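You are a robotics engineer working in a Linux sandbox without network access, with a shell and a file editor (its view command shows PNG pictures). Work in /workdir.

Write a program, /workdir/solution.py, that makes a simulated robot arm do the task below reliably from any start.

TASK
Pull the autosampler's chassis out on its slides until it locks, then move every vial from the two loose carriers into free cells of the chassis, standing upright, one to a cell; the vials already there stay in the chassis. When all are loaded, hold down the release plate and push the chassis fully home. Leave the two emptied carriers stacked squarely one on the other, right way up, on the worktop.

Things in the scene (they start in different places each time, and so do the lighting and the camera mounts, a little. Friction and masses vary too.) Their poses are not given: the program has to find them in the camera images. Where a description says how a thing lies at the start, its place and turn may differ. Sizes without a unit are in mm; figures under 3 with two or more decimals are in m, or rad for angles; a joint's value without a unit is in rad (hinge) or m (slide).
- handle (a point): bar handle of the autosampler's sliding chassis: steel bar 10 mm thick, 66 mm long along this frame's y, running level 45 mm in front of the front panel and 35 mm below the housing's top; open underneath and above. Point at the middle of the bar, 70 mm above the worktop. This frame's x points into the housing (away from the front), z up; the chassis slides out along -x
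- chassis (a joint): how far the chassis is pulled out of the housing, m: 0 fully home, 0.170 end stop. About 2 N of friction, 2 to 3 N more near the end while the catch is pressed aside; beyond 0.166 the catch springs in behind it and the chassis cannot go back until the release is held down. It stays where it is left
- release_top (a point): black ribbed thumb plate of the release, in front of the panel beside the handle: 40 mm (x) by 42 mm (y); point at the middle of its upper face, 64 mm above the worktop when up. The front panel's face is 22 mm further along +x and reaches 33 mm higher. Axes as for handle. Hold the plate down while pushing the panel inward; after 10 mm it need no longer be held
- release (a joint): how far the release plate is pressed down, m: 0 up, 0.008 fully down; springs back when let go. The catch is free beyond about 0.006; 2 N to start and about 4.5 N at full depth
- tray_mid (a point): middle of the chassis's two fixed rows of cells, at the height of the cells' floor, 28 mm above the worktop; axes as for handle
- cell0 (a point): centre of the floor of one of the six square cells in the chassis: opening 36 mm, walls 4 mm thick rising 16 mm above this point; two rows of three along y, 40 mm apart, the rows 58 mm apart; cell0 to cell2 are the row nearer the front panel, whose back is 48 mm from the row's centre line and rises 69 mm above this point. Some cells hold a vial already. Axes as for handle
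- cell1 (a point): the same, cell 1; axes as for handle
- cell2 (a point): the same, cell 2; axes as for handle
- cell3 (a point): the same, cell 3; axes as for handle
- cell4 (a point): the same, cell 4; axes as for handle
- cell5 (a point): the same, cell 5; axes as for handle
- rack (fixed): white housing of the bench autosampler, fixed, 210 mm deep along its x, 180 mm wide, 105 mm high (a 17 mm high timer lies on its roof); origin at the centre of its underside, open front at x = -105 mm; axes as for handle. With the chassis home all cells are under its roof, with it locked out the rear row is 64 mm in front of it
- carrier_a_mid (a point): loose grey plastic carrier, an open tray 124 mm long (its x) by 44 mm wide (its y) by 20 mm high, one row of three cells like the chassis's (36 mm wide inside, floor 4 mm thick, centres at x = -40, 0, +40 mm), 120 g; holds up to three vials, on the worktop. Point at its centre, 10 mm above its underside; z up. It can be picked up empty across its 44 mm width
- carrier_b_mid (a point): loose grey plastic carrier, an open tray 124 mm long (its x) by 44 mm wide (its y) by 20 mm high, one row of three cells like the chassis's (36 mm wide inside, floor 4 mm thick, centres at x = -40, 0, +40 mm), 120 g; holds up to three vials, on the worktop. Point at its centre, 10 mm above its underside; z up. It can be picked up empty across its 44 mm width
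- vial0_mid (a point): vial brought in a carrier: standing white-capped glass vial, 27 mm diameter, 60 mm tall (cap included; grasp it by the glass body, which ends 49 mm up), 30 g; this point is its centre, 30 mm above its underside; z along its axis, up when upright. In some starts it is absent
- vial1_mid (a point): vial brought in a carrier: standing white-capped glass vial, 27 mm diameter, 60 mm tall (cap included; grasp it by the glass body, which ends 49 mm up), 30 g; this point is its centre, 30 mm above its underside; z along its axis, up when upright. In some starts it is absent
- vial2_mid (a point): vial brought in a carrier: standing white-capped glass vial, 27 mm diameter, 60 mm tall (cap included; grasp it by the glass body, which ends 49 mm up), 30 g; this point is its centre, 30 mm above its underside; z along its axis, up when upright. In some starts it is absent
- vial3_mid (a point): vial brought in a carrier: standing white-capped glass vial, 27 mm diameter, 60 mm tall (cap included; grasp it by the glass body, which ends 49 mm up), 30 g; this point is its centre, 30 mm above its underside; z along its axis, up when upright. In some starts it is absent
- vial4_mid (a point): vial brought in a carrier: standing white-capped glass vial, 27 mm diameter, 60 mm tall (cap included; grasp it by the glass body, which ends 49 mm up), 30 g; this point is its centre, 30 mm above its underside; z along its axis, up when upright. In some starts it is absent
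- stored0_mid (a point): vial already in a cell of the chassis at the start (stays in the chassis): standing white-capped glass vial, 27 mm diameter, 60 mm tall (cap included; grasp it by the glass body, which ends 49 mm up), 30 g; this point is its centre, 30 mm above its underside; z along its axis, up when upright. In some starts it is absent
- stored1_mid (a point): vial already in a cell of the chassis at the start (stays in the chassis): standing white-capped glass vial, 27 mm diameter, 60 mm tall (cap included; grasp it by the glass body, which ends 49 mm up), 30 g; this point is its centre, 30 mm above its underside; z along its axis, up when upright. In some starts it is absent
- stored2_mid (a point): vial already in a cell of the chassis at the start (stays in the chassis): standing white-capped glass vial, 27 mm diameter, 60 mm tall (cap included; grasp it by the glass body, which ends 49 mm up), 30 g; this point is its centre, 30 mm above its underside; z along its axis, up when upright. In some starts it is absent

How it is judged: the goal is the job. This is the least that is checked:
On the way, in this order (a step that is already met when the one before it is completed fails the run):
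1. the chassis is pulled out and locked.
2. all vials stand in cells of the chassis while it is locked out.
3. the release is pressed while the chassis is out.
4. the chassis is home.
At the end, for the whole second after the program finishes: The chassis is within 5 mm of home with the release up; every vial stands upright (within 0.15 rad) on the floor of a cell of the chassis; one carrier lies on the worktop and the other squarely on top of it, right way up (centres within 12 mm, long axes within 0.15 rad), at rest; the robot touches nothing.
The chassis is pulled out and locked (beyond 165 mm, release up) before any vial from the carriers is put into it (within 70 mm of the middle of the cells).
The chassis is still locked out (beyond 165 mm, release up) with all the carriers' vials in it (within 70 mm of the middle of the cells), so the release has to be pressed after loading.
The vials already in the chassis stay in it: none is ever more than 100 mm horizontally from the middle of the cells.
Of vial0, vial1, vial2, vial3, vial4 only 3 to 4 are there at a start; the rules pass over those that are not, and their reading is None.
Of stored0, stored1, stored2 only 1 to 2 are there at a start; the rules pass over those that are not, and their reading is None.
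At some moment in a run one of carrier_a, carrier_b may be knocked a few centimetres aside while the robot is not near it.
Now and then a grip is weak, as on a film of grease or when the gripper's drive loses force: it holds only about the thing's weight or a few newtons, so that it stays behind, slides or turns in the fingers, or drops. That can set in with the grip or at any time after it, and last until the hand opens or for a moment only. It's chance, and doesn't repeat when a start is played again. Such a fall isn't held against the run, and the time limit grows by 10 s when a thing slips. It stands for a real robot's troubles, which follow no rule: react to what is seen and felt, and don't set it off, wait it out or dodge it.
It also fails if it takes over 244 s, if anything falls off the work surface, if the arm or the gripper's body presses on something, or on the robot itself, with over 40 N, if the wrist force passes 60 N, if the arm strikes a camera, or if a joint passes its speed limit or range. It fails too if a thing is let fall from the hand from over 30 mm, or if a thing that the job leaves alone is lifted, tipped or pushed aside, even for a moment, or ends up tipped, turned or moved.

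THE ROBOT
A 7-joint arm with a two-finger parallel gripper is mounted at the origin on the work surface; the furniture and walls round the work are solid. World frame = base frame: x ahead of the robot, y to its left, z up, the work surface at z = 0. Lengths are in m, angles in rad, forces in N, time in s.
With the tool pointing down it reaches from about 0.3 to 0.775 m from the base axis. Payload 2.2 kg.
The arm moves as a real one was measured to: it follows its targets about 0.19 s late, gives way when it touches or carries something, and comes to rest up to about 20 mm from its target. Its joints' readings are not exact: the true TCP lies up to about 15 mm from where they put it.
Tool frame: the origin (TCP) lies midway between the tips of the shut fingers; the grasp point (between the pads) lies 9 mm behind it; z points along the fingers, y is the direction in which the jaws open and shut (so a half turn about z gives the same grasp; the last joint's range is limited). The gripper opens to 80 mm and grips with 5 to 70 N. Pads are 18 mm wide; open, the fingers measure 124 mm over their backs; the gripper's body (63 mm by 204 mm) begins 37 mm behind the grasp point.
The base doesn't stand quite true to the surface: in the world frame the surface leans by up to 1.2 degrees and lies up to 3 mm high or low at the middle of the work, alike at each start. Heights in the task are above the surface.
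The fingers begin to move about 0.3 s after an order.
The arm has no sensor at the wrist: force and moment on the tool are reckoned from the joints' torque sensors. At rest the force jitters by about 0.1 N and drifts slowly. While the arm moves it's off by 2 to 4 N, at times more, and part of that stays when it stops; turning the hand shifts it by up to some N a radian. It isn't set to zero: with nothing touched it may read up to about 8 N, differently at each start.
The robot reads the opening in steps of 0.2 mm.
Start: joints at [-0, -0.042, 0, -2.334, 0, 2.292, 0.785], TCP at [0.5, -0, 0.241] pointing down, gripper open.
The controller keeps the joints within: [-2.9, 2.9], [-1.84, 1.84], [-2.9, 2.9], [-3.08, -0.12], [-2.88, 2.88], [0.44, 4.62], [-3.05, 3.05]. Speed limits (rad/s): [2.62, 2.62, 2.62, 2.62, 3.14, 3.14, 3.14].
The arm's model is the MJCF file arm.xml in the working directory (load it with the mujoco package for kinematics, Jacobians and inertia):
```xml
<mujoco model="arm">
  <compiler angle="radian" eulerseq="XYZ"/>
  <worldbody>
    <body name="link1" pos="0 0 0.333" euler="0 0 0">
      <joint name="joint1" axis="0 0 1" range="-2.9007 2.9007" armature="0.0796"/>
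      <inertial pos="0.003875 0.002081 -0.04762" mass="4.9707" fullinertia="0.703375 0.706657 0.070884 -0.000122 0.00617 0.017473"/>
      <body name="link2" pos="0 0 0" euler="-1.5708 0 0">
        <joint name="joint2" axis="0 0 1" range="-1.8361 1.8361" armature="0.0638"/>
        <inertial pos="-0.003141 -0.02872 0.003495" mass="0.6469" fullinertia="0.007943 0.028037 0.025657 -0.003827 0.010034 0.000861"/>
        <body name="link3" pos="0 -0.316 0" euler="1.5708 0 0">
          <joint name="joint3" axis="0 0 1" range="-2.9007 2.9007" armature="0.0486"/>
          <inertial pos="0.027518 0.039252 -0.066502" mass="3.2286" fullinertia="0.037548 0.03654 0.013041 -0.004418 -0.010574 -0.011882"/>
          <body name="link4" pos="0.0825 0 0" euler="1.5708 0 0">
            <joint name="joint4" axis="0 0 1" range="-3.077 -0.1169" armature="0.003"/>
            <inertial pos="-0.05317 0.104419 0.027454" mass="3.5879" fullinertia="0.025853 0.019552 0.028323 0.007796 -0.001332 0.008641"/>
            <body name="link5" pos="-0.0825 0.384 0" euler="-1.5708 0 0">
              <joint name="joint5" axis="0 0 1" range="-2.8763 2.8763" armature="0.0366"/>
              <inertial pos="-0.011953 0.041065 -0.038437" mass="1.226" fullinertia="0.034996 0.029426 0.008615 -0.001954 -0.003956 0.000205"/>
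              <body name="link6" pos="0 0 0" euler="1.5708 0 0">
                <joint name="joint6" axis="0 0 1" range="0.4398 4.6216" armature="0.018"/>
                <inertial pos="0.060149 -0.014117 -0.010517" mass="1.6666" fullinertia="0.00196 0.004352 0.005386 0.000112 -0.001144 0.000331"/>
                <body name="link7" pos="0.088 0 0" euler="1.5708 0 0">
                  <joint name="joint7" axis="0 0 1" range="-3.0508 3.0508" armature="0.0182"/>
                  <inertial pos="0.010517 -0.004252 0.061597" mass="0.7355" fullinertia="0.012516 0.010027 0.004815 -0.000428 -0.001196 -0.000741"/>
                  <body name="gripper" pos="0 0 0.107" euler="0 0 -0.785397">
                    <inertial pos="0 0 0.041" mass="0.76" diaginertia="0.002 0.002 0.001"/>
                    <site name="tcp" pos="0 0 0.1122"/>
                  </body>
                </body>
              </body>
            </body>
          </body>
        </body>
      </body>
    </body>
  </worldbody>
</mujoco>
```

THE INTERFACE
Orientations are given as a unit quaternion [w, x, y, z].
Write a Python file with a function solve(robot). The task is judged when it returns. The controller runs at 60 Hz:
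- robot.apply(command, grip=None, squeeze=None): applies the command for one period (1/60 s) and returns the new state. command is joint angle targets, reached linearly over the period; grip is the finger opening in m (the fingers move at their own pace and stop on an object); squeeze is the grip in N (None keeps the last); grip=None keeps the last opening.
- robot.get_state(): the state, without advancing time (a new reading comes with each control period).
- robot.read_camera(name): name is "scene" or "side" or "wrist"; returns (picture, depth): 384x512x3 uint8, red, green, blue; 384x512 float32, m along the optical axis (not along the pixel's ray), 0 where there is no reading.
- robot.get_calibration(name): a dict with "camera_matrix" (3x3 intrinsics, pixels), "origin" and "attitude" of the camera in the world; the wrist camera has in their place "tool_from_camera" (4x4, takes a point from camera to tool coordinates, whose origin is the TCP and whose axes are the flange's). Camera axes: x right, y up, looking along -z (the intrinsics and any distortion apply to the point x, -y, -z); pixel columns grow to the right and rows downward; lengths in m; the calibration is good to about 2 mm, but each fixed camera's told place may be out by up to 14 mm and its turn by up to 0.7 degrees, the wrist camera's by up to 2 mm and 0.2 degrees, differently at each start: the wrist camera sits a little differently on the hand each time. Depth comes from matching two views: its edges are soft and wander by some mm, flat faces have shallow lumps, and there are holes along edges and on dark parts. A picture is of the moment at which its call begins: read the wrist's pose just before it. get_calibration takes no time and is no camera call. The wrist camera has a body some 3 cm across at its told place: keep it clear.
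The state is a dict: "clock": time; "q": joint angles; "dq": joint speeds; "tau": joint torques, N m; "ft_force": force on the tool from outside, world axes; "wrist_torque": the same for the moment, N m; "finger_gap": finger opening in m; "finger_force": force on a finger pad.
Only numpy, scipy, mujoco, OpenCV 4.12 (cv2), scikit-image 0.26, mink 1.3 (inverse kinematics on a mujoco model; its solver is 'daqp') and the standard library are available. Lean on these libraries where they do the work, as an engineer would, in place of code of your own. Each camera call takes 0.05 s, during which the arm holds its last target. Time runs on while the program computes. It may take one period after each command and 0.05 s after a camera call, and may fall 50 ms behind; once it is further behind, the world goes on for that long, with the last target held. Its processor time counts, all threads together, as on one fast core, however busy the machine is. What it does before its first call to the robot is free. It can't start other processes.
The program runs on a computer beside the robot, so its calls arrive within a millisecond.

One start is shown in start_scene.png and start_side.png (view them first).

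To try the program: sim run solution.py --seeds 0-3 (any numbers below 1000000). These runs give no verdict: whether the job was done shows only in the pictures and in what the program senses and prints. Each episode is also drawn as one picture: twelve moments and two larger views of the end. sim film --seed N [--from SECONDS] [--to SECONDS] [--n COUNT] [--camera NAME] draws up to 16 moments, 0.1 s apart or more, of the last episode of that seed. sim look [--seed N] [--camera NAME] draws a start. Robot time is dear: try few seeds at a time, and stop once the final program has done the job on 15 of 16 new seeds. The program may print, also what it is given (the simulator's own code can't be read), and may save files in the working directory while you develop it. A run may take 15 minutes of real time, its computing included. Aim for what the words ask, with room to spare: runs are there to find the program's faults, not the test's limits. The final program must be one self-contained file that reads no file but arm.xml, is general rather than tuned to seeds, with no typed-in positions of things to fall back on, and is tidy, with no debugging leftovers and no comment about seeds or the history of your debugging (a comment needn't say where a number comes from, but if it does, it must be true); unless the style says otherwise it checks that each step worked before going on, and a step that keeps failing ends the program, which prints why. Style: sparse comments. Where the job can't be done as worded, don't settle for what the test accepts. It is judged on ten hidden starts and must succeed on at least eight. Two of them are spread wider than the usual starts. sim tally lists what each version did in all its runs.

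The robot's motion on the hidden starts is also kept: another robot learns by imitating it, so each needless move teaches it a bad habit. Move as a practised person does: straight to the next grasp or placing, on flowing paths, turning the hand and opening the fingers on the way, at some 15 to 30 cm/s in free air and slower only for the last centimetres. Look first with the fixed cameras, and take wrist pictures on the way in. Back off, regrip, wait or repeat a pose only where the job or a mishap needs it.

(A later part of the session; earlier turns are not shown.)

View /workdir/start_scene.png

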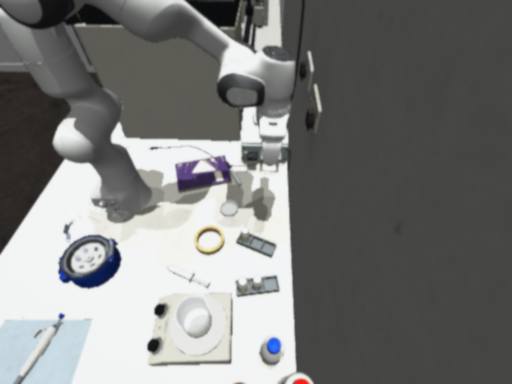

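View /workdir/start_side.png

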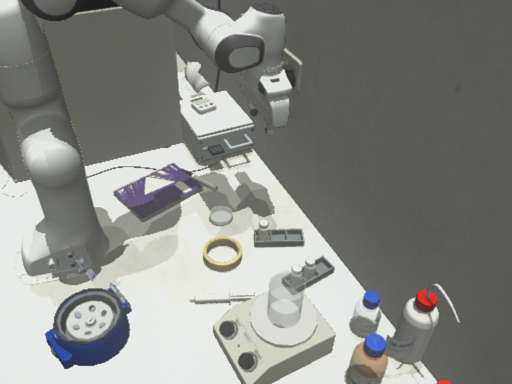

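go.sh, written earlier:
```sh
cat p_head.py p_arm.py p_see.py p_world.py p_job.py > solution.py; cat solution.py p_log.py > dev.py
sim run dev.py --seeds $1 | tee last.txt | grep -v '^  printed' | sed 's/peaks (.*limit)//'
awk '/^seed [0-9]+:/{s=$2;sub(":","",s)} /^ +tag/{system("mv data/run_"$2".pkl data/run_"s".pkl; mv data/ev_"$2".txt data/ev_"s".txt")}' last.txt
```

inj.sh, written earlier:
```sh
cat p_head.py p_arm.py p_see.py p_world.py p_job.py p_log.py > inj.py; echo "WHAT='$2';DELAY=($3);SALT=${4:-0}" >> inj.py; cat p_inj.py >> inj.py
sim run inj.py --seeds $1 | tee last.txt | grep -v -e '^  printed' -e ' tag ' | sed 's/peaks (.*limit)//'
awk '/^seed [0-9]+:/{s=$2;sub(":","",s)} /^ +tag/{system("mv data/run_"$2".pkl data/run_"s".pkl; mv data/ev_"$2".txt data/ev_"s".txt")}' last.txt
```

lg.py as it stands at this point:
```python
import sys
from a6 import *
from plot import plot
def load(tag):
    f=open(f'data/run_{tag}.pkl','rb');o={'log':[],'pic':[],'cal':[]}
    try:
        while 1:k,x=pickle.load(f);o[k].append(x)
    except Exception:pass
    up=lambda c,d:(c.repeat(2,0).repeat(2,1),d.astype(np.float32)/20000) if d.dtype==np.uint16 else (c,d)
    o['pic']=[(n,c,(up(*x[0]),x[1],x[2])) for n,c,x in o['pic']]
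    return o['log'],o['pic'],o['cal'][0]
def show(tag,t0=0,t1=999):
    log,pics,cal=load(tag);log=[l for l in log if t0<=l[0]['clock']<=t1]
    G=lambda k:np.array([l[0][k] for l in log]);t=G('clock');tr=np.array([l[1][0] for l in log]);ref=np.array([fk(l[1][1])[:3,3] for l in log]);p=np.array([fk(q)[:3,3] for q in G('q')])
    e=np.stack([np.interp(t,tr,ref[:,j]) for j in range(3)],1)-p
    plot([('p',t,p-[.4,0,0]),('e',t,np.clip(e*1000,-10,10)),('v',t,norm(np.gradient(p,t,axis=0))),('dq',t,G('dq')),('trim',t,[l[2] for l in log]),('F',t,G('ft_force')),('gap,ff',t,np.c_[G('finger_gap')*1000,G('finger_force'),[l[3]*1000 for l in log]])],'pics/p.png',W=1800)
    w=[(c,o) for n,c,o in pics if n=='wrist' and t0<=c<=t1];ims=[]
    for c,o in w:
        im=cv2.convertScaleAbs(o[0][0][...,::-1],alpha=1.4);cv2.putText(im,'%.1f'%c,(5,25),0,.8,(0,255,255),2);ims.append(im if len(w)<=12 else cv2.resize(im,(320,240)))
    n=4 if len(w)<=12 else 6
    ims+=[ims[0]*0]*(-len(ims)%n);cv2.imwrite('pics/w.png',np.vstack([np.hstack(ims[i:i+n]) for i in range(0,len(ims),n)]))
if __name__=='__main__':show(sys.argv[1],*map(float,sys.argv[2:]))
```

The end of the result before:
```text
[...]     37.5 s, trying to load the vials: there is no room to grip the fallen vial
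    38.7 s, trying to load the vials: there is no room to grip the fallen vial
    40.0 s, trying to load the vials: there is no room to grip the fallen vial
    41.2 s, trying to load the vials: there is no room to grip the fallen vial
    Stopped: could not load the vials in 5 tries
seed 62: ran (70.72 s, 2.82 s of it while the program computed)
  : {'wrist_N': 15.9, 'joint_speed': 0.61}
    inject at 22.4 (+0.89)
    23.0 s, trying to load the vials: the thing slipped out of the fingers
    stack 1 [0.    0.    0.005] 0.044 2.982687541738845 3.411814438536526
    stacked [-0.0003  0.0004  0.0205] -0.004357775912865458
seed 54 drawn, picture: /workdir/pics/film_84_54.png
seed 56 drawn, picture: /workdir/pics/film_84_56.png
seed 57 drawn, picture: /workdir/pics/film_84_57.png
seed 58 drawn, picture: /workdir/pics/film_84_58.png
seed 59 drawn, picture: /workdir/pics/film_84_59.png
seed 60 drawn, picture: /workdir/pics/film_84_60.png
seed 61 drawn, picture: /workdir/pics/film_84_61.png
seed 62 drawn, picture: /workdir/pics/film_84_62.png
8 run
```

```bash
cd /workdir; cat > last.py <<'E'
from lg import *
import sys
ims=[]
for a in sys.argv[1:]:
    tag,t=a.split(':');log,pics,cal=load(tag);c,o=min([(c,o) for n,c,o in pics if n=='wrist'],key=lambda x:abs(x[0]-float(t)))
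    im=cv2.convertScaleAbs(o[0][0][...,::-1],alpha=1.4);cv2.putText(im,'%s %.1f'%(tag,c),(5,22),0,.8,(0,255,255),2);ims.append(im)
ims+=[ims[0]*0]*(-len(ims)%4);cv2.imwrite('pics/w.png',np.vstack([np.hstack(ims[i:i+4]) for i in range(0,len(ims),4)]))
E
python last.py 54:33 56:13.5 56:99 57:28 57:53 58:33 60:22.6 61:36.2
```

View /workdir/pics/w.png

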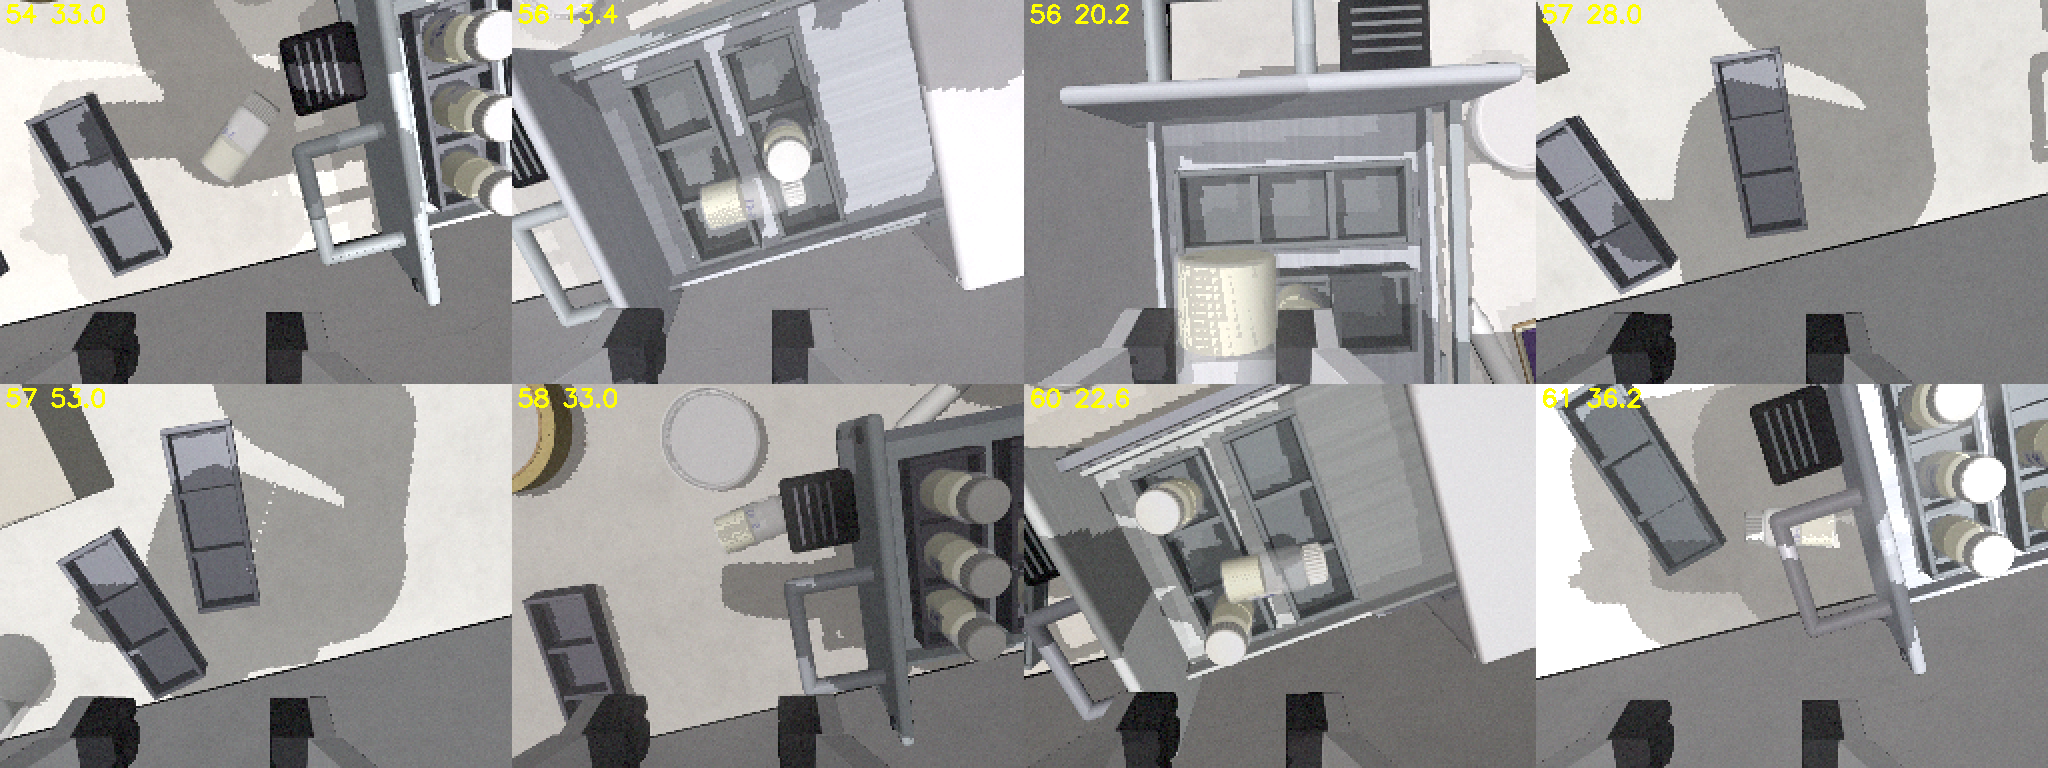

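```bash
cd /workdir && wc -l p_*.py && cat go.sh inj.sh && cat p_head.py p_arm.py
```

```bash
cd /workdir && cat p_see.py
```

```bash
cd /workdir && cat p_world.py; cat p_log.py
```

```bash
cd /workdir && head -c 29000 p_job.py
```

```bash
cd /workdir && tail -c +29001 p_job.py; sim tally | tail -40
```

```text
  211 p_arm.py
   58 p_head.py
   25 p_inj.py
  617 p_job.py
   46 p_log.py
  398 p_see.py
  301 p_world.py
   14 p_x.py
 1670 total
cat p_head.py p_arm.py p_see.py p_world.py p_job.py > solution.py; cat solution.py p_log.py > dev.py
sim run dev.py --seeds $1 | tee last.txt | grep -v '^  printed' | sed 's/peaks (.*limit)//'
awk '/^seed [0-9]+:/{s=$2;sub(":","",s)} /^ +tag/{system("mv data/run_"$2".pkl data/run_"s".pkl; mv data/ev_"$2".txt data/ev_"s".txt")}' last.txt
cat p_head.py p_arm.py p_see.py p_world.py p_job.py p_log.py > inj.py; echo "WHAT='$2';DELAY=($3);SALT=${4:-0}" >> inj.py; cat p_inj.py >> inj.py
sim run inj.py --seeds $1 | tee last.txt | grep -v -e '^  printed' -e ' tag ' | sed 's/peaks (.*limit)//'
awk '/^seed [0-9]+:/{s=$2;sub(":","",s)} /^ +tag/{system("mv data/run_"$2".pkl data/run_"s".pkl; mv data/ev_"$2".txt data/ev_"s".txt")}' last.txt
"""Load the vials from two carriers into the autosampler, shut it, and stack the carriers."""
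import itertools
from dataclasses import dataclass

import cv2
import mink
import mujoco
import numpy as np
from scipy import ndimage
from scipy.optimize import least_squares
from scipy.spatial import cKDTree
from scipy.spatial.transform import Rotation

cv2.setNumThreads(0)


class Failure(Exception):
    """The job cannot go on."""


class Mishap(Exception):
    """A step went wrong and may be tried again."""


def frame(origin=(0, 0, 0), rotation=np.eye(3)):
    T = np.eye(4)
    T[:3, :3], T[:3, 3] = rotation, origin
    return T


def turn(axis, angle):
    return Rotation.from_euler(axis, angle).as_matrix()


def planar(x, y, yaw, z=0.0):
    c, s = np.cos(yaw), np.sin(yaw)
    return frame((x, y, z), [[c, -s, 0], [s, c, 0], [0, 0, 1]])


def out_of(T, points):
    return np.asarray(points) @ T[:3, :3].T + T[:3, 3]


def into(T, points):
    return (np.asarray(points) - T[:3, 3]) @ T[:3, :3]


def heading(T):
    return np.arctan2(T[1, 0], T[0, 0])


def wrap(angle, period=2 * np.pi):
    return (angle + period / 2) % period - period / 2


def norm(v):
    return np.linalg.norm(v, axis=-1)


# ---------------------------------------------------------------- motion

DT = 1 / 60
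DOWN = np.diag([1.0, -1.0, -1.0])
PAD = 0.009


def hand_frame(pose):
    """Tool frame of a pose: grasp point (3), lean as a level rotation vector (2), yaw, elbow swing."""
    R = Rotation.from_rotvec([pose[3], pose[4], 0]).as_matrix() @ planar(0, 0, pose[5])[:3, :3] @ DOWN
    return frame(pose[:3] + PAD * R[:, 2], R)


def hand_pose(T, near_yaw):
    axis = np.cross([0, 0, 1], -T[:3, 2])
    lean = axis * np.arctan2(norm(axis), -T[2, 2]) / max(norm(axis), 1e-9)
    yaw = heading(Rotation.from_rotvec(-lean).as_matrix() @ T[:3, :3])
    pose = np.r_[T[:3, 3] - PAD * T[:3, 2], lean[:2], near_yaw + wrap(yaw - near_yaw), 0]
    pose[6] = np.clip(1.9 * (-2.82 - last_joint(pose)), 0, 0.9)
    return pose


def last_joint(pose):
    """About where joint 7 stands with the elbow upright; swinging the elbow out relieves it."""
    sideways_lean = pose[3:5] @ pose[:2] / norm(pose[:2])
    return np.arctan2(pose[1], pose[0]) + np.pi / 4 - pose[5] - 2.4 * sideways_lean


def ease(u):
    u = np.clip(u, 0.0, 1.0)
    return u ** 3 * (10 - 15 * u + 6 * u * u)


def when(share):
    """Share of a stroke's time after which that share of its way is done."""
    u = np.linspace(0, 1, 51)
    return np.interp(share, ease(u), u)


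class Arm:
    """Follows a sum of overlapping minimum-jerk strokes, cancelling the servo's lag and friction."""

    LEAD = 0.092
    JOINT_SPRING = np.diag([40.0, 30, 50, 25, 35, 25, 10])
    JOINT_DAMPER = np.diag([4.6, 6.4, 5.4, 5.2, 2.7, 2.2, 1.0])
    FLANGE_SPRING = np.diag([400.0] * 3 + [15.0] * 3)
    FLANGE_DAMPER = np.diag([33.0] * 3 + [2.0] * 3)
    FRICTION = np.array([0.9, 1.0, 0.8, 0.87, 0.83, 0.69, 0.52])
    BIAS = np.array([-0.35, -1.2, 0.29, 0.95, -0.07, 0.17, 0.0])
    GAIN, INTEGRAL = 0.8, 2.5

    def __init__(self, robot):
        self.robot = robot
        self.model = mujoco.MjModel.from_xml_path("arm.xml")
        self.data = mujoco.MjData(self.model)
        self.solver = mink.Configuration(self.model)
        # With joint 7 at its limit, it is the hand's yaw that gives way.
        self.reach = mink.FrameTask("tcp", "site", position_cost=1.0, orientation_cost=[0.5, 0.5, 0.03])
        self.posture = mink.PostureTask(self.model, cost=[0, 0, 0.3, 0, 0, 0, 0])
        self.limits = [mink.ConfigurationLimit(self.model, gain=0.3, min_distance_from_limits=0.07)]
        self.state = robot.get_state()
        self.trail = [(self.now - DT, self.state["q"])]
        self.goal = hand_pose(self.tool(), 0.0)
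        self.strokes = []
        self.trim = self.BIAS.copy()
        self.push = None
        self.opening, self.squeeze, self.least_gap = 0.08, 20.0, -1.0

    @property
    def now(self):
        return self.state["clock"] + self.LEAD

    @property
    def gap(self):
        return self.state["finger_gap"]

    def tool(self, q=None):
        self.data.qpos[:] = self.state["q"] if q is None else q
        mujoco.mj_kinematics(self.model, self.data)
        site = self.data.site("tcp")
        return frame(site.xpos, site.xmat.reshape(3, 3))

    def pose(self):
        return np.r_[hand_pose(self.tool(), self.reference(self.now)[5])[:6], self.state["q"][2]]

    def lag(self):
        """How far the grasp point is from where it should be."""
        return self.reference(self.state["clock"])[:3] - self.pose()[:3]

    def solve_ik(self, pose, q, steps):
        self.solver.update(q)
        self.reach.set_target(mink.SE3.from_matrix(hand_frame(pose)))
        self.posture.set_target(np.eye(7)[2] * pose[6])
        for _ in range(steps):
            velocity = mink.solve_ik(self.solver, [self.reach, self.posture], DT, "daqp", 1e-5, limits=self.limits)
            self.solver.integrate_inplace(velocity, DT)
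        return self.solver.q

    def misses(self, pose, q):
        off = np.linalg.inv(hand_frame(pose)) @ self.tool(q)
        return norm(off[:3, 3]) > 0.003 or Rotation.from_matrix(off[:3, :3]).magnitude() > 0.06

    def can_reach(self, pose):
        bearing = np.arctan2(pose[1], pose[0])
        q = [bearing - pose[6], 0.3, pose[6], -2.3, 0, 2.6, np.clip(last_joint(pose), -2.8, 2.8)]
        return not self.misses(pose, self.solve_ik(pose, q, 10))

    def can_follow(self, poses):
        """Whether the joints can make strokes through the poses from here, well inside their speed limits."""
        q, start = self.trail[-1][1], self.goal
        for pose in poses:
            dt = self.duration(pose - start) / 24
            for s in ease(np.arange(1, 25) / 24):
                last, q = q, self.solve_ik(start + s * (pose - start), q, 2)
                if np.abs(q - last).max() > 1.7 * dt and np.abs(q - last)[:6].max() > 1.3 * dt:
                    return False
            if self.misses(pose, q):
                return False
            start = pose
        return True

    def reference(self, t):
        pose = self.goal.copy()
        for start, span, delta, bow in self.strokes:
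            s = ease((t - start) / span)
            pose += delta * (s - 1) + bow * 4 * s * (1 - s)
        return pose

    def duration(self, delta):
        return max(0.35 + norm(delta[:3]) / 0.2, 0.3 + norm(delta[3:5]) / 0.35, abs(delta[5]) / 1.05,
                   0.3 + abs(delta[6]) / 0.7)

    def move(self, goal, span=None, start=0.0, bow=0.0):
        """Add a stroke that ends at goal; returns the time at which it ends."""
        self.state = self.robot.get_state()
        delta = goal - self.goal
        span = span or self.duration(delta)
        start = max(self.now, start)
        self.strokes.append((start, span, delta, bow))
        self.goal = np.array(goal, float)
        return start + span

    @property
    def finish(self):
        return max([self.now] + [start + span for start, span, _, _ in self.strokes])

    def halt(self):
        """Stay where the hand is and stop pressing."""
        self.goal, self.strokes, self.push = self.pose(), [], None

    def brake(self, span=0.5):
        here = self.reference(self.now)
        delta = (self.reference(self.now + DT) - here) / DT * span / 1.875
        self.goal, self.strokes = here + delta / 2, [(self.now - span / 2, span, delta, 0.0)]

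    def step(self, early=0.0):
        self.state = self.robot.get_state()
        t = self.now + early
        before, pose, after = (self.reference(t + k * DT) for k in (-1, 0, 1))
        self.strokes = [s for s in self.strokes if s[0] + s[1] > t - 0.2]
        q = self.solve_ik(pose, self.trail[-1][1], 2)
        self.trail = self.trail[-12:] + [(t, q)]
        times, path = zip(*self.trail)
        error = np.array([np.interp(self.state["clock"], times, j) for j in np.transpose(path)]) - self.state["q"]

        self.tool(q)
        mujoco.mj_comPos(self.model, self.data)
        mujoco.mj_makeM(self.model, self.data)
        J, at_pads, inertia = np.zeros((6, 7)), np.zeros((6, 7)), np.zeros(7)
        flange = self.model.body("gripper").id
        mujoco.mj_jacBody(self.model, self.data, J[:3], J[3:], flange)
        mujoco.mj_jac(self.model, self.data, at_pads[:3], at_pads[3:], pose[:3], flange)
        ddq = np.linalg.pinv(np.vstack([at_pads, np.eye(7)[2]]), 1e-2) @ (before - 2 * pose + after) / DT ** 2
        dt = max(t - times[-2], DT)
        dq = (q - path[-2]) / dt + ddq * dt / 2
        mujoco.mj_mulM(self.model, self.data, inertia, ddq)
        spring = self.JOINT_SPRING + J.T @ self.FLANGE_SPRING @ J
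        damper = self.JOINT_DAMPER + J.T @ self.FLANGE_DAMPER @ J
        torque = damper @ dq + inertia + 0.9 * self.FRICTION * np.tanh((dq + 3 * error) / 0.012)
        if self.push is None:
            self.trim += self.INTEGRAL * DT * np.clip(spring @ error, -0.5, 0.5)
            self.trim = np.clip(self.trim, self.BIAS - 2 * self.FRICTION, self.BIAS + 2 * self.FRICTION)
        else:
            torque += at_pads[:3].T @ self.push
        command = q + self.GAIN * np.clip(error, -0.05, 0.05) + np.linalg.solve(spring, torque + self.trim)
        command = np.clip(command, *(self.model.jnt_range + [0.02, -0.02]).T)
        self.state = self.robot.apply(command, self.opening, self.squeeze)

    def run(self, until, stop=lambda: False):
        """Run to the given time; True if stop() ended it early."""
        while self.now < until:
            self.step()
            if stop():
                return True
            if norm(self.lag()) > (0.009 if self.push is None else 0.022):
                self.halt()
                raise Mishap("the hand is blocked")
            if self.gap < self.least_gap:
                self.least_gap = -1.0
                self.brake()
                raise Mishap("the thing slipped out of the fingers")
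        return False

    def photograph(self, name):
        self.step(early=1.5 * DT)
        tool, gap = self.tool(), self.gap
        picture = self.robot.read_camera(name)
        self.state = self.robot.get_state()
        return picture, tool, gap
```

```text

# ---------------------------------------------------------------- shapes

class Shape:
    """A union of boxes, each given as (x0, x1, y0, y1, z0, z1) in mm."""

    def __init__(self, boxes):
        limits = np.array(boxes, float).reshape(-1, 3, 2) / 1000
        self.low, self.high = limits[..., 0], limits[..., 1]
        self.middle = limits.mean(2).T[..., None].astype(np.float32)
        self.half = ((self.high - self.low) / 2).T[..., None].astype(np.float32)

    def distance(self, points):
        d = np.abs(np.float32(points).T[:, None] - self.middle) - self.half
        return (np.sqrt((np.maximum(d, 0) ** 2).sum(0)) + np.minimum(d.max(0), 0)).min(0).astype(float)

    def covers(self, points, margin=0.0):
        xy = np.asarray(points)[..., :2]
        return ((xy > self.low.min(0)[:2] - margin) & (xy < self.high.max(0)[:2] + margin)).all(-1)

    def tops(self, step=0.007):
        grids = [np.meshgrid(*(np.linspace(a[i], b[i], int((b[i] - a[i]) / step) + 2) for i in (0, 1)), b[2])
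                 for a, b in zip(self.low, self.high)]
        return np.vstack([np.stack(g, -1).reshape(-1, 3) for g in grids])

    def corners(self):
        choice = np.array(list(itertools.product((False, True), repeat=3)))
        return np.where(choice, self.high[:, None], self.low[:, None]).reshape(-1, 3)


def cell_row(x, y, z):
    """Boxes of a row of three cells along y."""
    return ([(x - 22, x + 22, y - 62, y + 62, z, z + 4)]
            + [(x + s - 2, x + s + 2, y - 62, y + 62, z, z + 20) for s in (-20, 20)]
            + [(x - 22, x + 22, y + s - 2, y + s + 2, z, z + 20) for s in (-60, -20, 20, 60)])


def hand_shape(opening, closing_to=1.0):
    """Fingers (with the space they sweep in closing), body, camera and wrist, in the tool frame."""
    g, c = opening * 500, min(opening, closing_to) * 500
    return Shape([(-9, 9, c, g + 14, -46, 0), (-9, 9, -g - 14, -c, -46, 0),
                  (-11, 11, g, g + 23, -46, -20), (-11, 11, -g - 23, -g, -46, -20),
                  (-32, 32, -102, 102, -140, -46), (30, 93, -3, 35, -140, -75), (-48, 48, -48, 48, -330, -140)])


# Each thing's frame lies on the worktop. The chassis's is under the handle, and the housing's is
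# that of the chassis when home. A carrier's has y along its length.
FRONT_BOXES = [(-5, 5, -38, 38, 65, 75), (0, 45, 28, 38, 65, 75), (0, 45, -38, -28, 65, 75),
               (3, 43, 49, 91, 58, 64), (45, 53, -63, 113, 22, 97)]
TRAY_BOXES = cell_row(101, 25, 24) + cell_row(159, 25, 24) + [(53, 250, -45, 95, 20, 24), (53, 233, 100, 106, 56, 61)]
HOUSING_BOXES = [(53, 263, -65, 115, 97, 105)]
FRONT = Shape(FRONT_BOXES)
CHASSIS = Shape(FRONT_BOXES + TRAY_BOXES)
HOUSING = Shape(HOUSING_BOXES)
OPEN = Shape(FRONT_BOXES + TRAY_BOXES + [(223, 433, -65, 115, 97, 105)])
SHUT = Shape(FRONT_BOXES + HOUSING_BOXES)
CARRIER = Shape(cell_row(0, 0, 0))
CARRIER_BLOCK = Shape([(-22, 22, -62, 62, 0, 20)])
CELLS = np.array([(x, y, 0.028) for x in (0.101, 0.159) for y in (-0.015, 0.025, 0.065)])
CARRIER_CELLS = np.array([(0, y, 0.004) for y in (-0.04, 0, 0.04)])
BAR = np.array([0, 0, 0.07])
PLATE = np.array([0.023, 0.07, 0.064])
PANEL_X, TRAVEL = 0.045, 0.17
CARRIER_HEIGHT, CARRIER_WIDTH = 0.02, 0.044
VIAL_RADIUS, CAP_RADIUS, SHOULDER, VIAL_HEIGHT = 0.0135, 0.0115, 0.049, 0.06
CHASSIS_TOPS, HOUSING_TOPS, CARRIER_TOPS = CHASSIS.tops(), HOUSING.tops(), CARRIER.tops()
ROOF_EDGE = HOUSING_TOPS[HOUSING_TOPS[:, 0] < 0.1]
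CELL_COLUMN = np.array([(0, 0, z) for z in (0.02, 0.035, 0.05)])
OPEN_HAND = hand_shape(0.08)
HAND_CORNERS = OPEN_HAND.corners()
VIAL_RINGS = np.array([(r * np.cos(a), r * np.sin(a), z) for a in np.arange(16) * np.pi / 8
                       for r, z in ((CAP_RADIUS, VIAL_HEIGHT), (VIAL_RADIUS, SHOULDER), (VIAL_RADIUS, 0.035))])


def vial_distance(points):
    """Signed distance to a vial that stands at the origin."""
    r, z = norm(points[:, :2]), points[:, 2]
    parts = []
    for radius, top in ((VIAL_RADIUS, SHOULDER), (CAP_RADIUS, VIAL_HEIGHT)):
        a, b = r - radius, np.abs(z - top / 2) - top / 2
        parts.append(np.hypot(np.maximum(a, 0), np.maximum(b, 0)) + np.minimum(np.maximum(a, b), 0))
    return np.minimum(*parts)


# ---------------------------------------------------------------- seeing

def unproject(depth, intrinsics, stride, max_step):
    """Camera-frame points, leaving out holes and the smear at depth edges; also their pixel mask."""
    kernel = np.ones((3, 3), np.uint8)
    step = cv2.dilate(depth, kernel) - cv2.erode(np.where(depth > 0, depth, np.float32(9)), kernel)
    keep = np.zeros(depth.shape, bool)
    keep[::stride, ::stride] = ((depth > 0) & (step < max_step * depth))[::stride, ::stride]
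    v, u = np.nonzero(keep)
    z = depth[keep]
    x, y = (u - intrinsics[0, 2]) / intrinsics[0, 0], (intrinsics[1, 2] - v) / intrinsics[1, 1]
    return np.column_stack([x * z, y * z, -z]), keep


def thin(points, count):
    return points[::len(points) // count + 1]


def level(points, prior, bands):
    """Frame in which the worktop is z = 0; it stays near the prior where little worktop shows."""
    p = into(prior, thin(points, 4000))
    centre = np.median(p[:, :2], axis=0)
    A = np.column_stack([p[:, :2] - centre, np.ones(len(p))])
    c = np.zeros(3)
    for band in bands:
        near = np.abs(A @ c - p[:, 2]) < band
        c = np.linalg.solve(A[near].T @ A[near] + np.diag([0.1, 0.1, 5]), A[near].T @ p[near, 2])
    return prior @ frame((*centre, c[2]), Rotation.from_rotvec([c[1], -c[0], 0]).as_matrix()) @ frame((*-centre, 0))


def slab(points, low, high):
    return points[(points[:, 2] > low) & (points[:, 2] < high)]


def raster(points, centre, reach, pixel):
    n = 2 * int(reach / pixel) + 1
    ij = np.round((points[:, :2] - centre) / pixel).astype(int) + n // 2
    ij = ij[((ij >= 0) & (ij < n)).all(1)]
    image = np.zeros((n, n), np.float32)
    image[ij[:, 1], ij[:, 0]] = 1
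    return image


def match(layers, centre, reach, yaws, pixel, border):
    """Best (x, y, yaw) and score for layers of (points, shape, heights, gain, loss).

    Points gain where they fall on the shape's tops at those heights, and lose elsewhere in its outline.
    """
    outline = layers[0][1]
    low, high = outline.low.min(0)[:2] - border, outline.high.max(0)[:2] + border
    middle = (low + high) / 2
    r = int(norm(high - low) / 2 / pixel) + 1
    xy = np.stack(np.meshgrid(*[np.arange(-r, r + 1) * pixel] * 2), -1) + middle
    centre = np.asarray(centre)[:2]
    pairs = []
    for points, shape, heights, gain, loss in layers:
        on = np.zeros(xy.shape[:2], bool)
        for a, b in zip(shape.low, shape.high):
            if heights[0] < b[2] < heights[1]:
                on |= ((xy > a[:2] - pixel / 2) & (xy < b[:2] + pixel / 2)).all(-1)
        off = ~on & ((xy > low) & (xy < high)).all(-1)
        template = gain * on / on.sum() - loss * off / off.sum()
        image = raster(points, centre, reach + r * pixel, pixel)
        pairs.append((cv2.morphologyEx(image, cv2.MORPH_CLOSE, np.ones((3, 3))), np.float32(template)))
    best = (-np.inf, None)
    for yaw in yaws:
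        spin = cv2.getRotationMatrix2D((r, r), -np.degrees(yaw), 1)
        scores = sum(cv2.matchTemplate(image, cv2.warpAffine(template, spin, template.shape), cv2.TM_CCORR)
                     for image, template in pairs)
        _, score, _, at = cv2.minMaxLoc(scores)
        if score > best[0]:
            place = centre + (np.array(at) - len(scores) // 2) * pixel - planar(0, 0, yaw)[:2, :2] @ middle
            best = (score, (*place, yaw))
    return best[1], best[0]


def robust_fit(residual, size):
    """Least squares over small corrections, in metres, that stay near zero where the data say nothing."""
    def held_back(x):
        return np.r_[residual(x), 0.2 * x]

    def slopes(x):
        here = held_back(x)
        return np.column_stack([(held_back(x + 2e-4 * e) - here) / 2e-4 for e in np.eye(size)])

    return least_squares(held_back, np.zeros(size), slopes, loss="cauchy", f_scale=0.0012,
                         max_nfev=8, xtol=1e-2, ftol=3e-3, x_scale=0.004)


def nudge(x):
    """Small motion: shifts in x, y, z, then turns about z, x, y, each as the arc at 0.1 m."""
    x = np.r_[x, np.zeros(6 - len(x))]
    return frame(x[:3], cv2.Rodrigues(10 * x[[4, 5, 3]])[0])


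def fit(shape, points, T, band=0.006, tilt=False):
    """Refine the pose T of a shape; also returns the number of points that agree."""
    p = into(T, points)
    p = thin(p[shape.covers(p, band)], 1500)
    p = thin(p[np.abs(shape.distance(p)) < band], 700)
    if len(p) < 25:
        return T, 0
    pivot = frame(p.mean(0))
    p = into(pivot, p)
    result = robust_fit(lambda x: shape.distance(out_of(pivot, into(nudge(x), p))), 6 if tilt else 4)
    return T @ pivot @ nudge(result.x) @ np.linalg.inv(pivot), int((np.abs(result.fun) < 0.002).sum())


def fit_vial(points, T):
    """Refine the pose T of a vial that may lie any way; also returns the points' mean misfit."""
    middle = frame((0, 0, VIAL_HEIGHT / 2))
    p = into(T @ middle, thin(points, 400))
    moved = lambda x: nudge(np.r_[x[:3], 0, 3 * x[3:]]) @ np.linalg.inv(middle)
    result = robust_fit(lambda x: vial_distance(into(moved(x), p)), 5)
    return T @ middle @ moved(result.x), np.minimum(np.abs(result.fun), 0.004).mean()


def standing_vials(points, low, high):
    """Bases of the upright vials whose undersides are between the two heights."""
    caps = slab(points, low + VIAL_HEIGHT - 0.0035, high + VIAL_HEIGHT + 0.004)
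    if len(caps) < 10:
        return []
    centre, pixel = np.median(caps[:, :2], axis=0), 0.002
    image = cv2.dilate(raster(caps, centre, 0.25, pixel), np.ones((2, 2)))
    _, _, stats, middles = cv2.connectedComponentsWithStats(np.uint8(image))
    bases = []
    for (_, _, w, h, area), middle in zip(stats[1:], middles[1:]):
        if area * pixel ** 2 < 2e-4 or max(w, h) * pixel > 0.036:
            continue
        xy = centre + (middle - 0.5 - len(image) // 2) * pixel
        column = points[norm(points[:, :2] - xy) < 0.018]
        top = column[norm(column[:, :2] - xy) < 0.008, 2]
        if len(top) < 10 or np.subtract(*np.percentile(top, (85, 25))) > 0.003:
            continue
        base = np.r_[xy, np.median(top) - VIAL_HEIGHT]
        if low - 0.0035 < base[2] < high + 0.004:
            p = thin(slab(column - base, 0.022, 0.068), 200)
            bases.append(base + np.r_[robust_fit(lambda x: vial_distance(p - np.r_[x, 0]), 2).x, 0])
    return bases


def fallen_vials(points, eye):
    """Poses of the vials, lying any way, that clusters of the points show; the best fit first."""
    ijk = np.int32((points - points.min(0, initial=1)) / 0.004)
    grid = np.zeros(ijk.max(0, initial=0) + 1, bool)
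    grid[tuple(ijk.T)] = True
    labels = ndimage.label(grid, np.ones((3, 3, 3)))[0][tuple(ijk.T)]
    found = []
    for label in np.flatnonzero(np.bincount(labels) > 120):
        p = points[labels == label]
        axis = np.linalg.svd(p - p.mean(0), full_matrices=False)[2][0]
        ends = np.percentile((p - p.mean(0)) @ axis, (1, 99))
        if not 0.03 < np.ptp(ends) < 0.07:
            continue
        sight = np.cross(axis, np.cross(p.mean(0) - eye, axis))
        middle = p.mean(0) + axis * ends.mean() + 0.011 * sight / norm(sight)
        guesses = [frame(middle - up * VIAL_HEIGHT / 2, Rotation.align_vectors(up, (0, 0, 1))[0].as_matrix())
                   for up in (axis, -axis)]
        found.append(min((fit_vial(p, fit_vial(p, T)[0]) for T in guesses), key=lambda f: f[1]))
    return [T for T, misfit in sorted(found, key=lambda f: f[1]) if misfit < 0.0012]


def without_vials(points, bases):
    for base in bases:
        points = points[norm(points[:, :2] - base[:2]) > VIAL_RADIUS + 0.002]
    return points


def flat(T):
    return planar(T[0, 3], T[1, 3], heading(T))


def register(points, onto):
    """Level shift that lays one levelled cloud's raised things on another's."""
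    tree = cKDTree(thin(slab(onto, 0.008, 0.11), 8000))
    p, shift = thin(slab(points, 0.008, 0.11), 2000), np.zeros(3)
    for limit in np.geomspace(0.03, 0.005, 14):
        d, i = tree.query(p + shift, distance_upper_bound=limit)
        near = d < limit
        if near.sum() > 20:
            shift[:2] += 1.6 * (tree.data[i[near]] - p[near] - shift).mean(0)[:2]
    return shift


def find_rack(points):
    layers = [(slab(points, 0.099, 0.111), SHUT, (0.1, 0.11), 1, 0.5),
              (slab(points, 0.055, 0.08), SHUT, (0.06, 0.08), 0.3, 0)]
    place, score = match(layers, (0.45, 0), 0.4, np.arange(-np.pi, np.pi, 0.07), 0.006, 0.02)
    T, points = planar(*place), slab(points, 0.03, 0.111)
    for band in (0.014, 0.01, 0.007):
        T = flat(fit(SHUT, points, T, band)[0])
    return T, score


def likeness(points, T):
    """How well a fixed cameras' cloud shows a carrier at T, with or without vials, and nothing else there."""
    p = into(T, slab(points, 0.007, 0.2))
    p = thin(p[CARRIER.covers(p, 0.014)], 800)
    if len(p) < 30:
        return 0.0
    off = np.min([CARRIER.distance(p)] + [vial_distance(p - cell) - 0.002 for cell in CARRIER_CELLS], axis=0)
    outline = CARRIER.tops(0.008)
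    outline = outline[outline[:, 2] > 0.01, :2]
    shown = cKDTree(p[:, :2]).query(outline)[0] < 0.006
    return np.mean(off < 0.006) ** 2 * shown.mean()


def find_carriers(points, grey):
    """The two likeliest (pose, score) among the grey, tray-sized things in a fixed cameras' cloud."""
    body = np.vstack([slab(points[grey], 0.005, 0.028), slab(points, 0.045, 0.068)])
    rims = slab(points, 0.009, 0.068)
    anywhere, found = (0, 1), []
    for _ in range(4):
        layers = [(body, CARRIER_BLOCK, anywhere, 0.5, 0), (rims, CARRIER, (0.015, 0.025), 0.6, 0),
                  (slab(points, 0.007, 0.2), CARRIER_BLOCK, anywhere, 0, 1.0)]
        place, score = match(layers, (0.45, 0), 0.42, np.arange(0, np.pi, 0.1), 0.004, 0.016)
        T = planar(*place)
        found.append((T, score * likeness(points, T)))
        body, rims = (p[~CARRIER.covers(into(T, p), 0.008)] for p in (body, rims))
    return sorted(found, key=lambda f: -f[1])[:2]


def track_carriers(points, bare, known):
    """(pose, score) of each known carrier in a fixed cameras' cloud of only the movable things."""
    points = slab(points, 0.008, 0.068)

    def search(around, points):
        layers = [(points, CARRIER, (0.015, 0.025), 0.7, 0), (points, CARRIER_BLOCK, (0, 1), 0.3, 0.15),
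                  (bare, CARRIER, (0.015, 0.025), -0.5, 0)]
        place, score = match(layers, around[:2, 3], 0.085, heading(around) + np.arange(-11, 12) * 0.09, 0.004, 0.01)
        return planar(*place), score

    found = [search(known[0], points)] * len(known)
    if len(known) == 1:
        return found
    first = np.argmin([norm((found[0][0] - T)[:2, 3]) for T in known])
    for i in (1 - first, first, 1 - first):
        found[i] = search(known[i], points[~CARRIER.covers(into(found[1 - i][0], points), -0.001)])
    return found


def find_caps(points):
    """Rough bases of the vials that stand on the worktop or in carriers, in a fixed cameras' cloud."""
    caps, bases = slab(points, 0.05, 0.072), []
    while len(caps) >= 24:
        crowd = cKDTree(caps[:, :2]).query_ball_point(caps[:, :2], 0.012, return_length=True)
        if crowd.max() < 24:
            break
        near = caps[norm(caps[:, :2] - caps[crowd.argmax(), :2]) < 0.016]
        bases.append(np.r_[near[near[:, 2] >= np.median(near[:, 2]), :2].mean(0), 0.004])
        caps = caps[norm(caps[:, :2] - bases[-1][:2]) > 0.023]
    return bases


def mount_error(p, gap):
    """Offset of the open fingers, as seen in tool-frame points, from where they are."""
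    x, y, z = p[p[:, 2] < 0.004].T
    across = np.abs(y) - gap / 2
    pads = (z > -0.014) & (z < -0.004)
    left, right = pads & (y > 0), pads & (y < 0)
    face = pads & (across > 0.004) & (across < 0.009)
    if min(left.sum(), right.sum(), face.sum()) < 30:
        return np.zeros(3)
    dx = np.median(x[face]) - 0.0087
    dy = (np.percentile(y[left], 3) + np.percentile(y[right], 97)) / 2
    ledge = (z < -0.014) & (x - dx < 0.006) & (across > 0.002) & (across < 0.007)
    dz = np.median(z[ledge]) + 0.0184 if ledge.sum() > 10 else 0.0
    return np.clip([dx, dy, dz], -0.004, 0.004)


def find_wall(points):
    """(normal, offset) of the upright plane that holds most of the tall points; the normal points into it."""
    xy = thin(slab(points, 0.05, 0.4), 3000)[:, :2]
    best = (0, None)
    for angle in np.arange(-np.pi / 2, np.pi / 2, 0.02):
        along = xy @ (np.cos(angle), np.sin(angle))
        counts, edges = np.histogram(along, np.arange(0.2, 1.0, 0.005))
        counts = np.convolve(counts, np.ones(3), "same")
        if counts.max() > best[0]:
            best = (counts.max(), np.abs(along - edges[counts.argmax()] - 0.0025) < 0.012)
    dx, dy, x, y = cv2.fitLine(np.float32(xy[best[1]]), cv2.DIST_HUBER, 0, 0.001, 0.001).ravel()
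    normal = np.array([dy, -dx, 0]) * np.sign(dy * x - dx * y)
    return normal, normal[:2] @ (x, y)


def voxels(points, size, least):
    keys = np.floor(points / size).astype(np.int64) @ (1, 1 << 20, 1 << 40)
    _, which, counts = np.unique(keys, return_inverse=True, return_counts=True)
    means = np.column_stack([np.bincount(which, c) for c in points.T]) / counts[:, None]
    return means[counts >= least]


def vial_in_hand(p, guess):
    """Tool-frame pose of the gripped vial from tool-frame points, or None if it doesn't show."""
    p = p[(np.abs(p[:, 1]) < 0.009) & (norm(p - (0, 0, -PAD)) < 0.065)]
    if len(p) < 60:
        return None
    ij = np.int32((p[:, [0, 2]] + 0.08) / 0.0015)
    image = np.zeros((110, 110), np.uint8)
    image[ij[:, 0], ij[:, 1]] = 1
    labels = cv2.connectedComponents(image)[1][ij[:, 0], ij[:, 1]]
    between_pads = labels[norm(p - (0, 0, -PAD)) < 0.026]
    if len(between_pads) < 20:
        return None
    p = thin(p[labels == np.bincount(between_pads).argmax()], 400)
    up = np.linalg.svd((p - p.mean(0))[:, [0, 2]], full_matrices=False)[2][0]
    up *= np.sign(up @ guess[[0, 2], 2])
    T = frame((0, 0, -PAD), turn("y", np.arctan2(*up)))
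    q = into(T, p)
    side = np.median(q[:, 0])
    T = T @ frame((side - 0.012 * np.sign(side), 0, np.percentile(q[:, 2], 1) - 0.005))
    T, misfit = fit_vial(p, T)
    return T if misfit < 0.0015 else None
```

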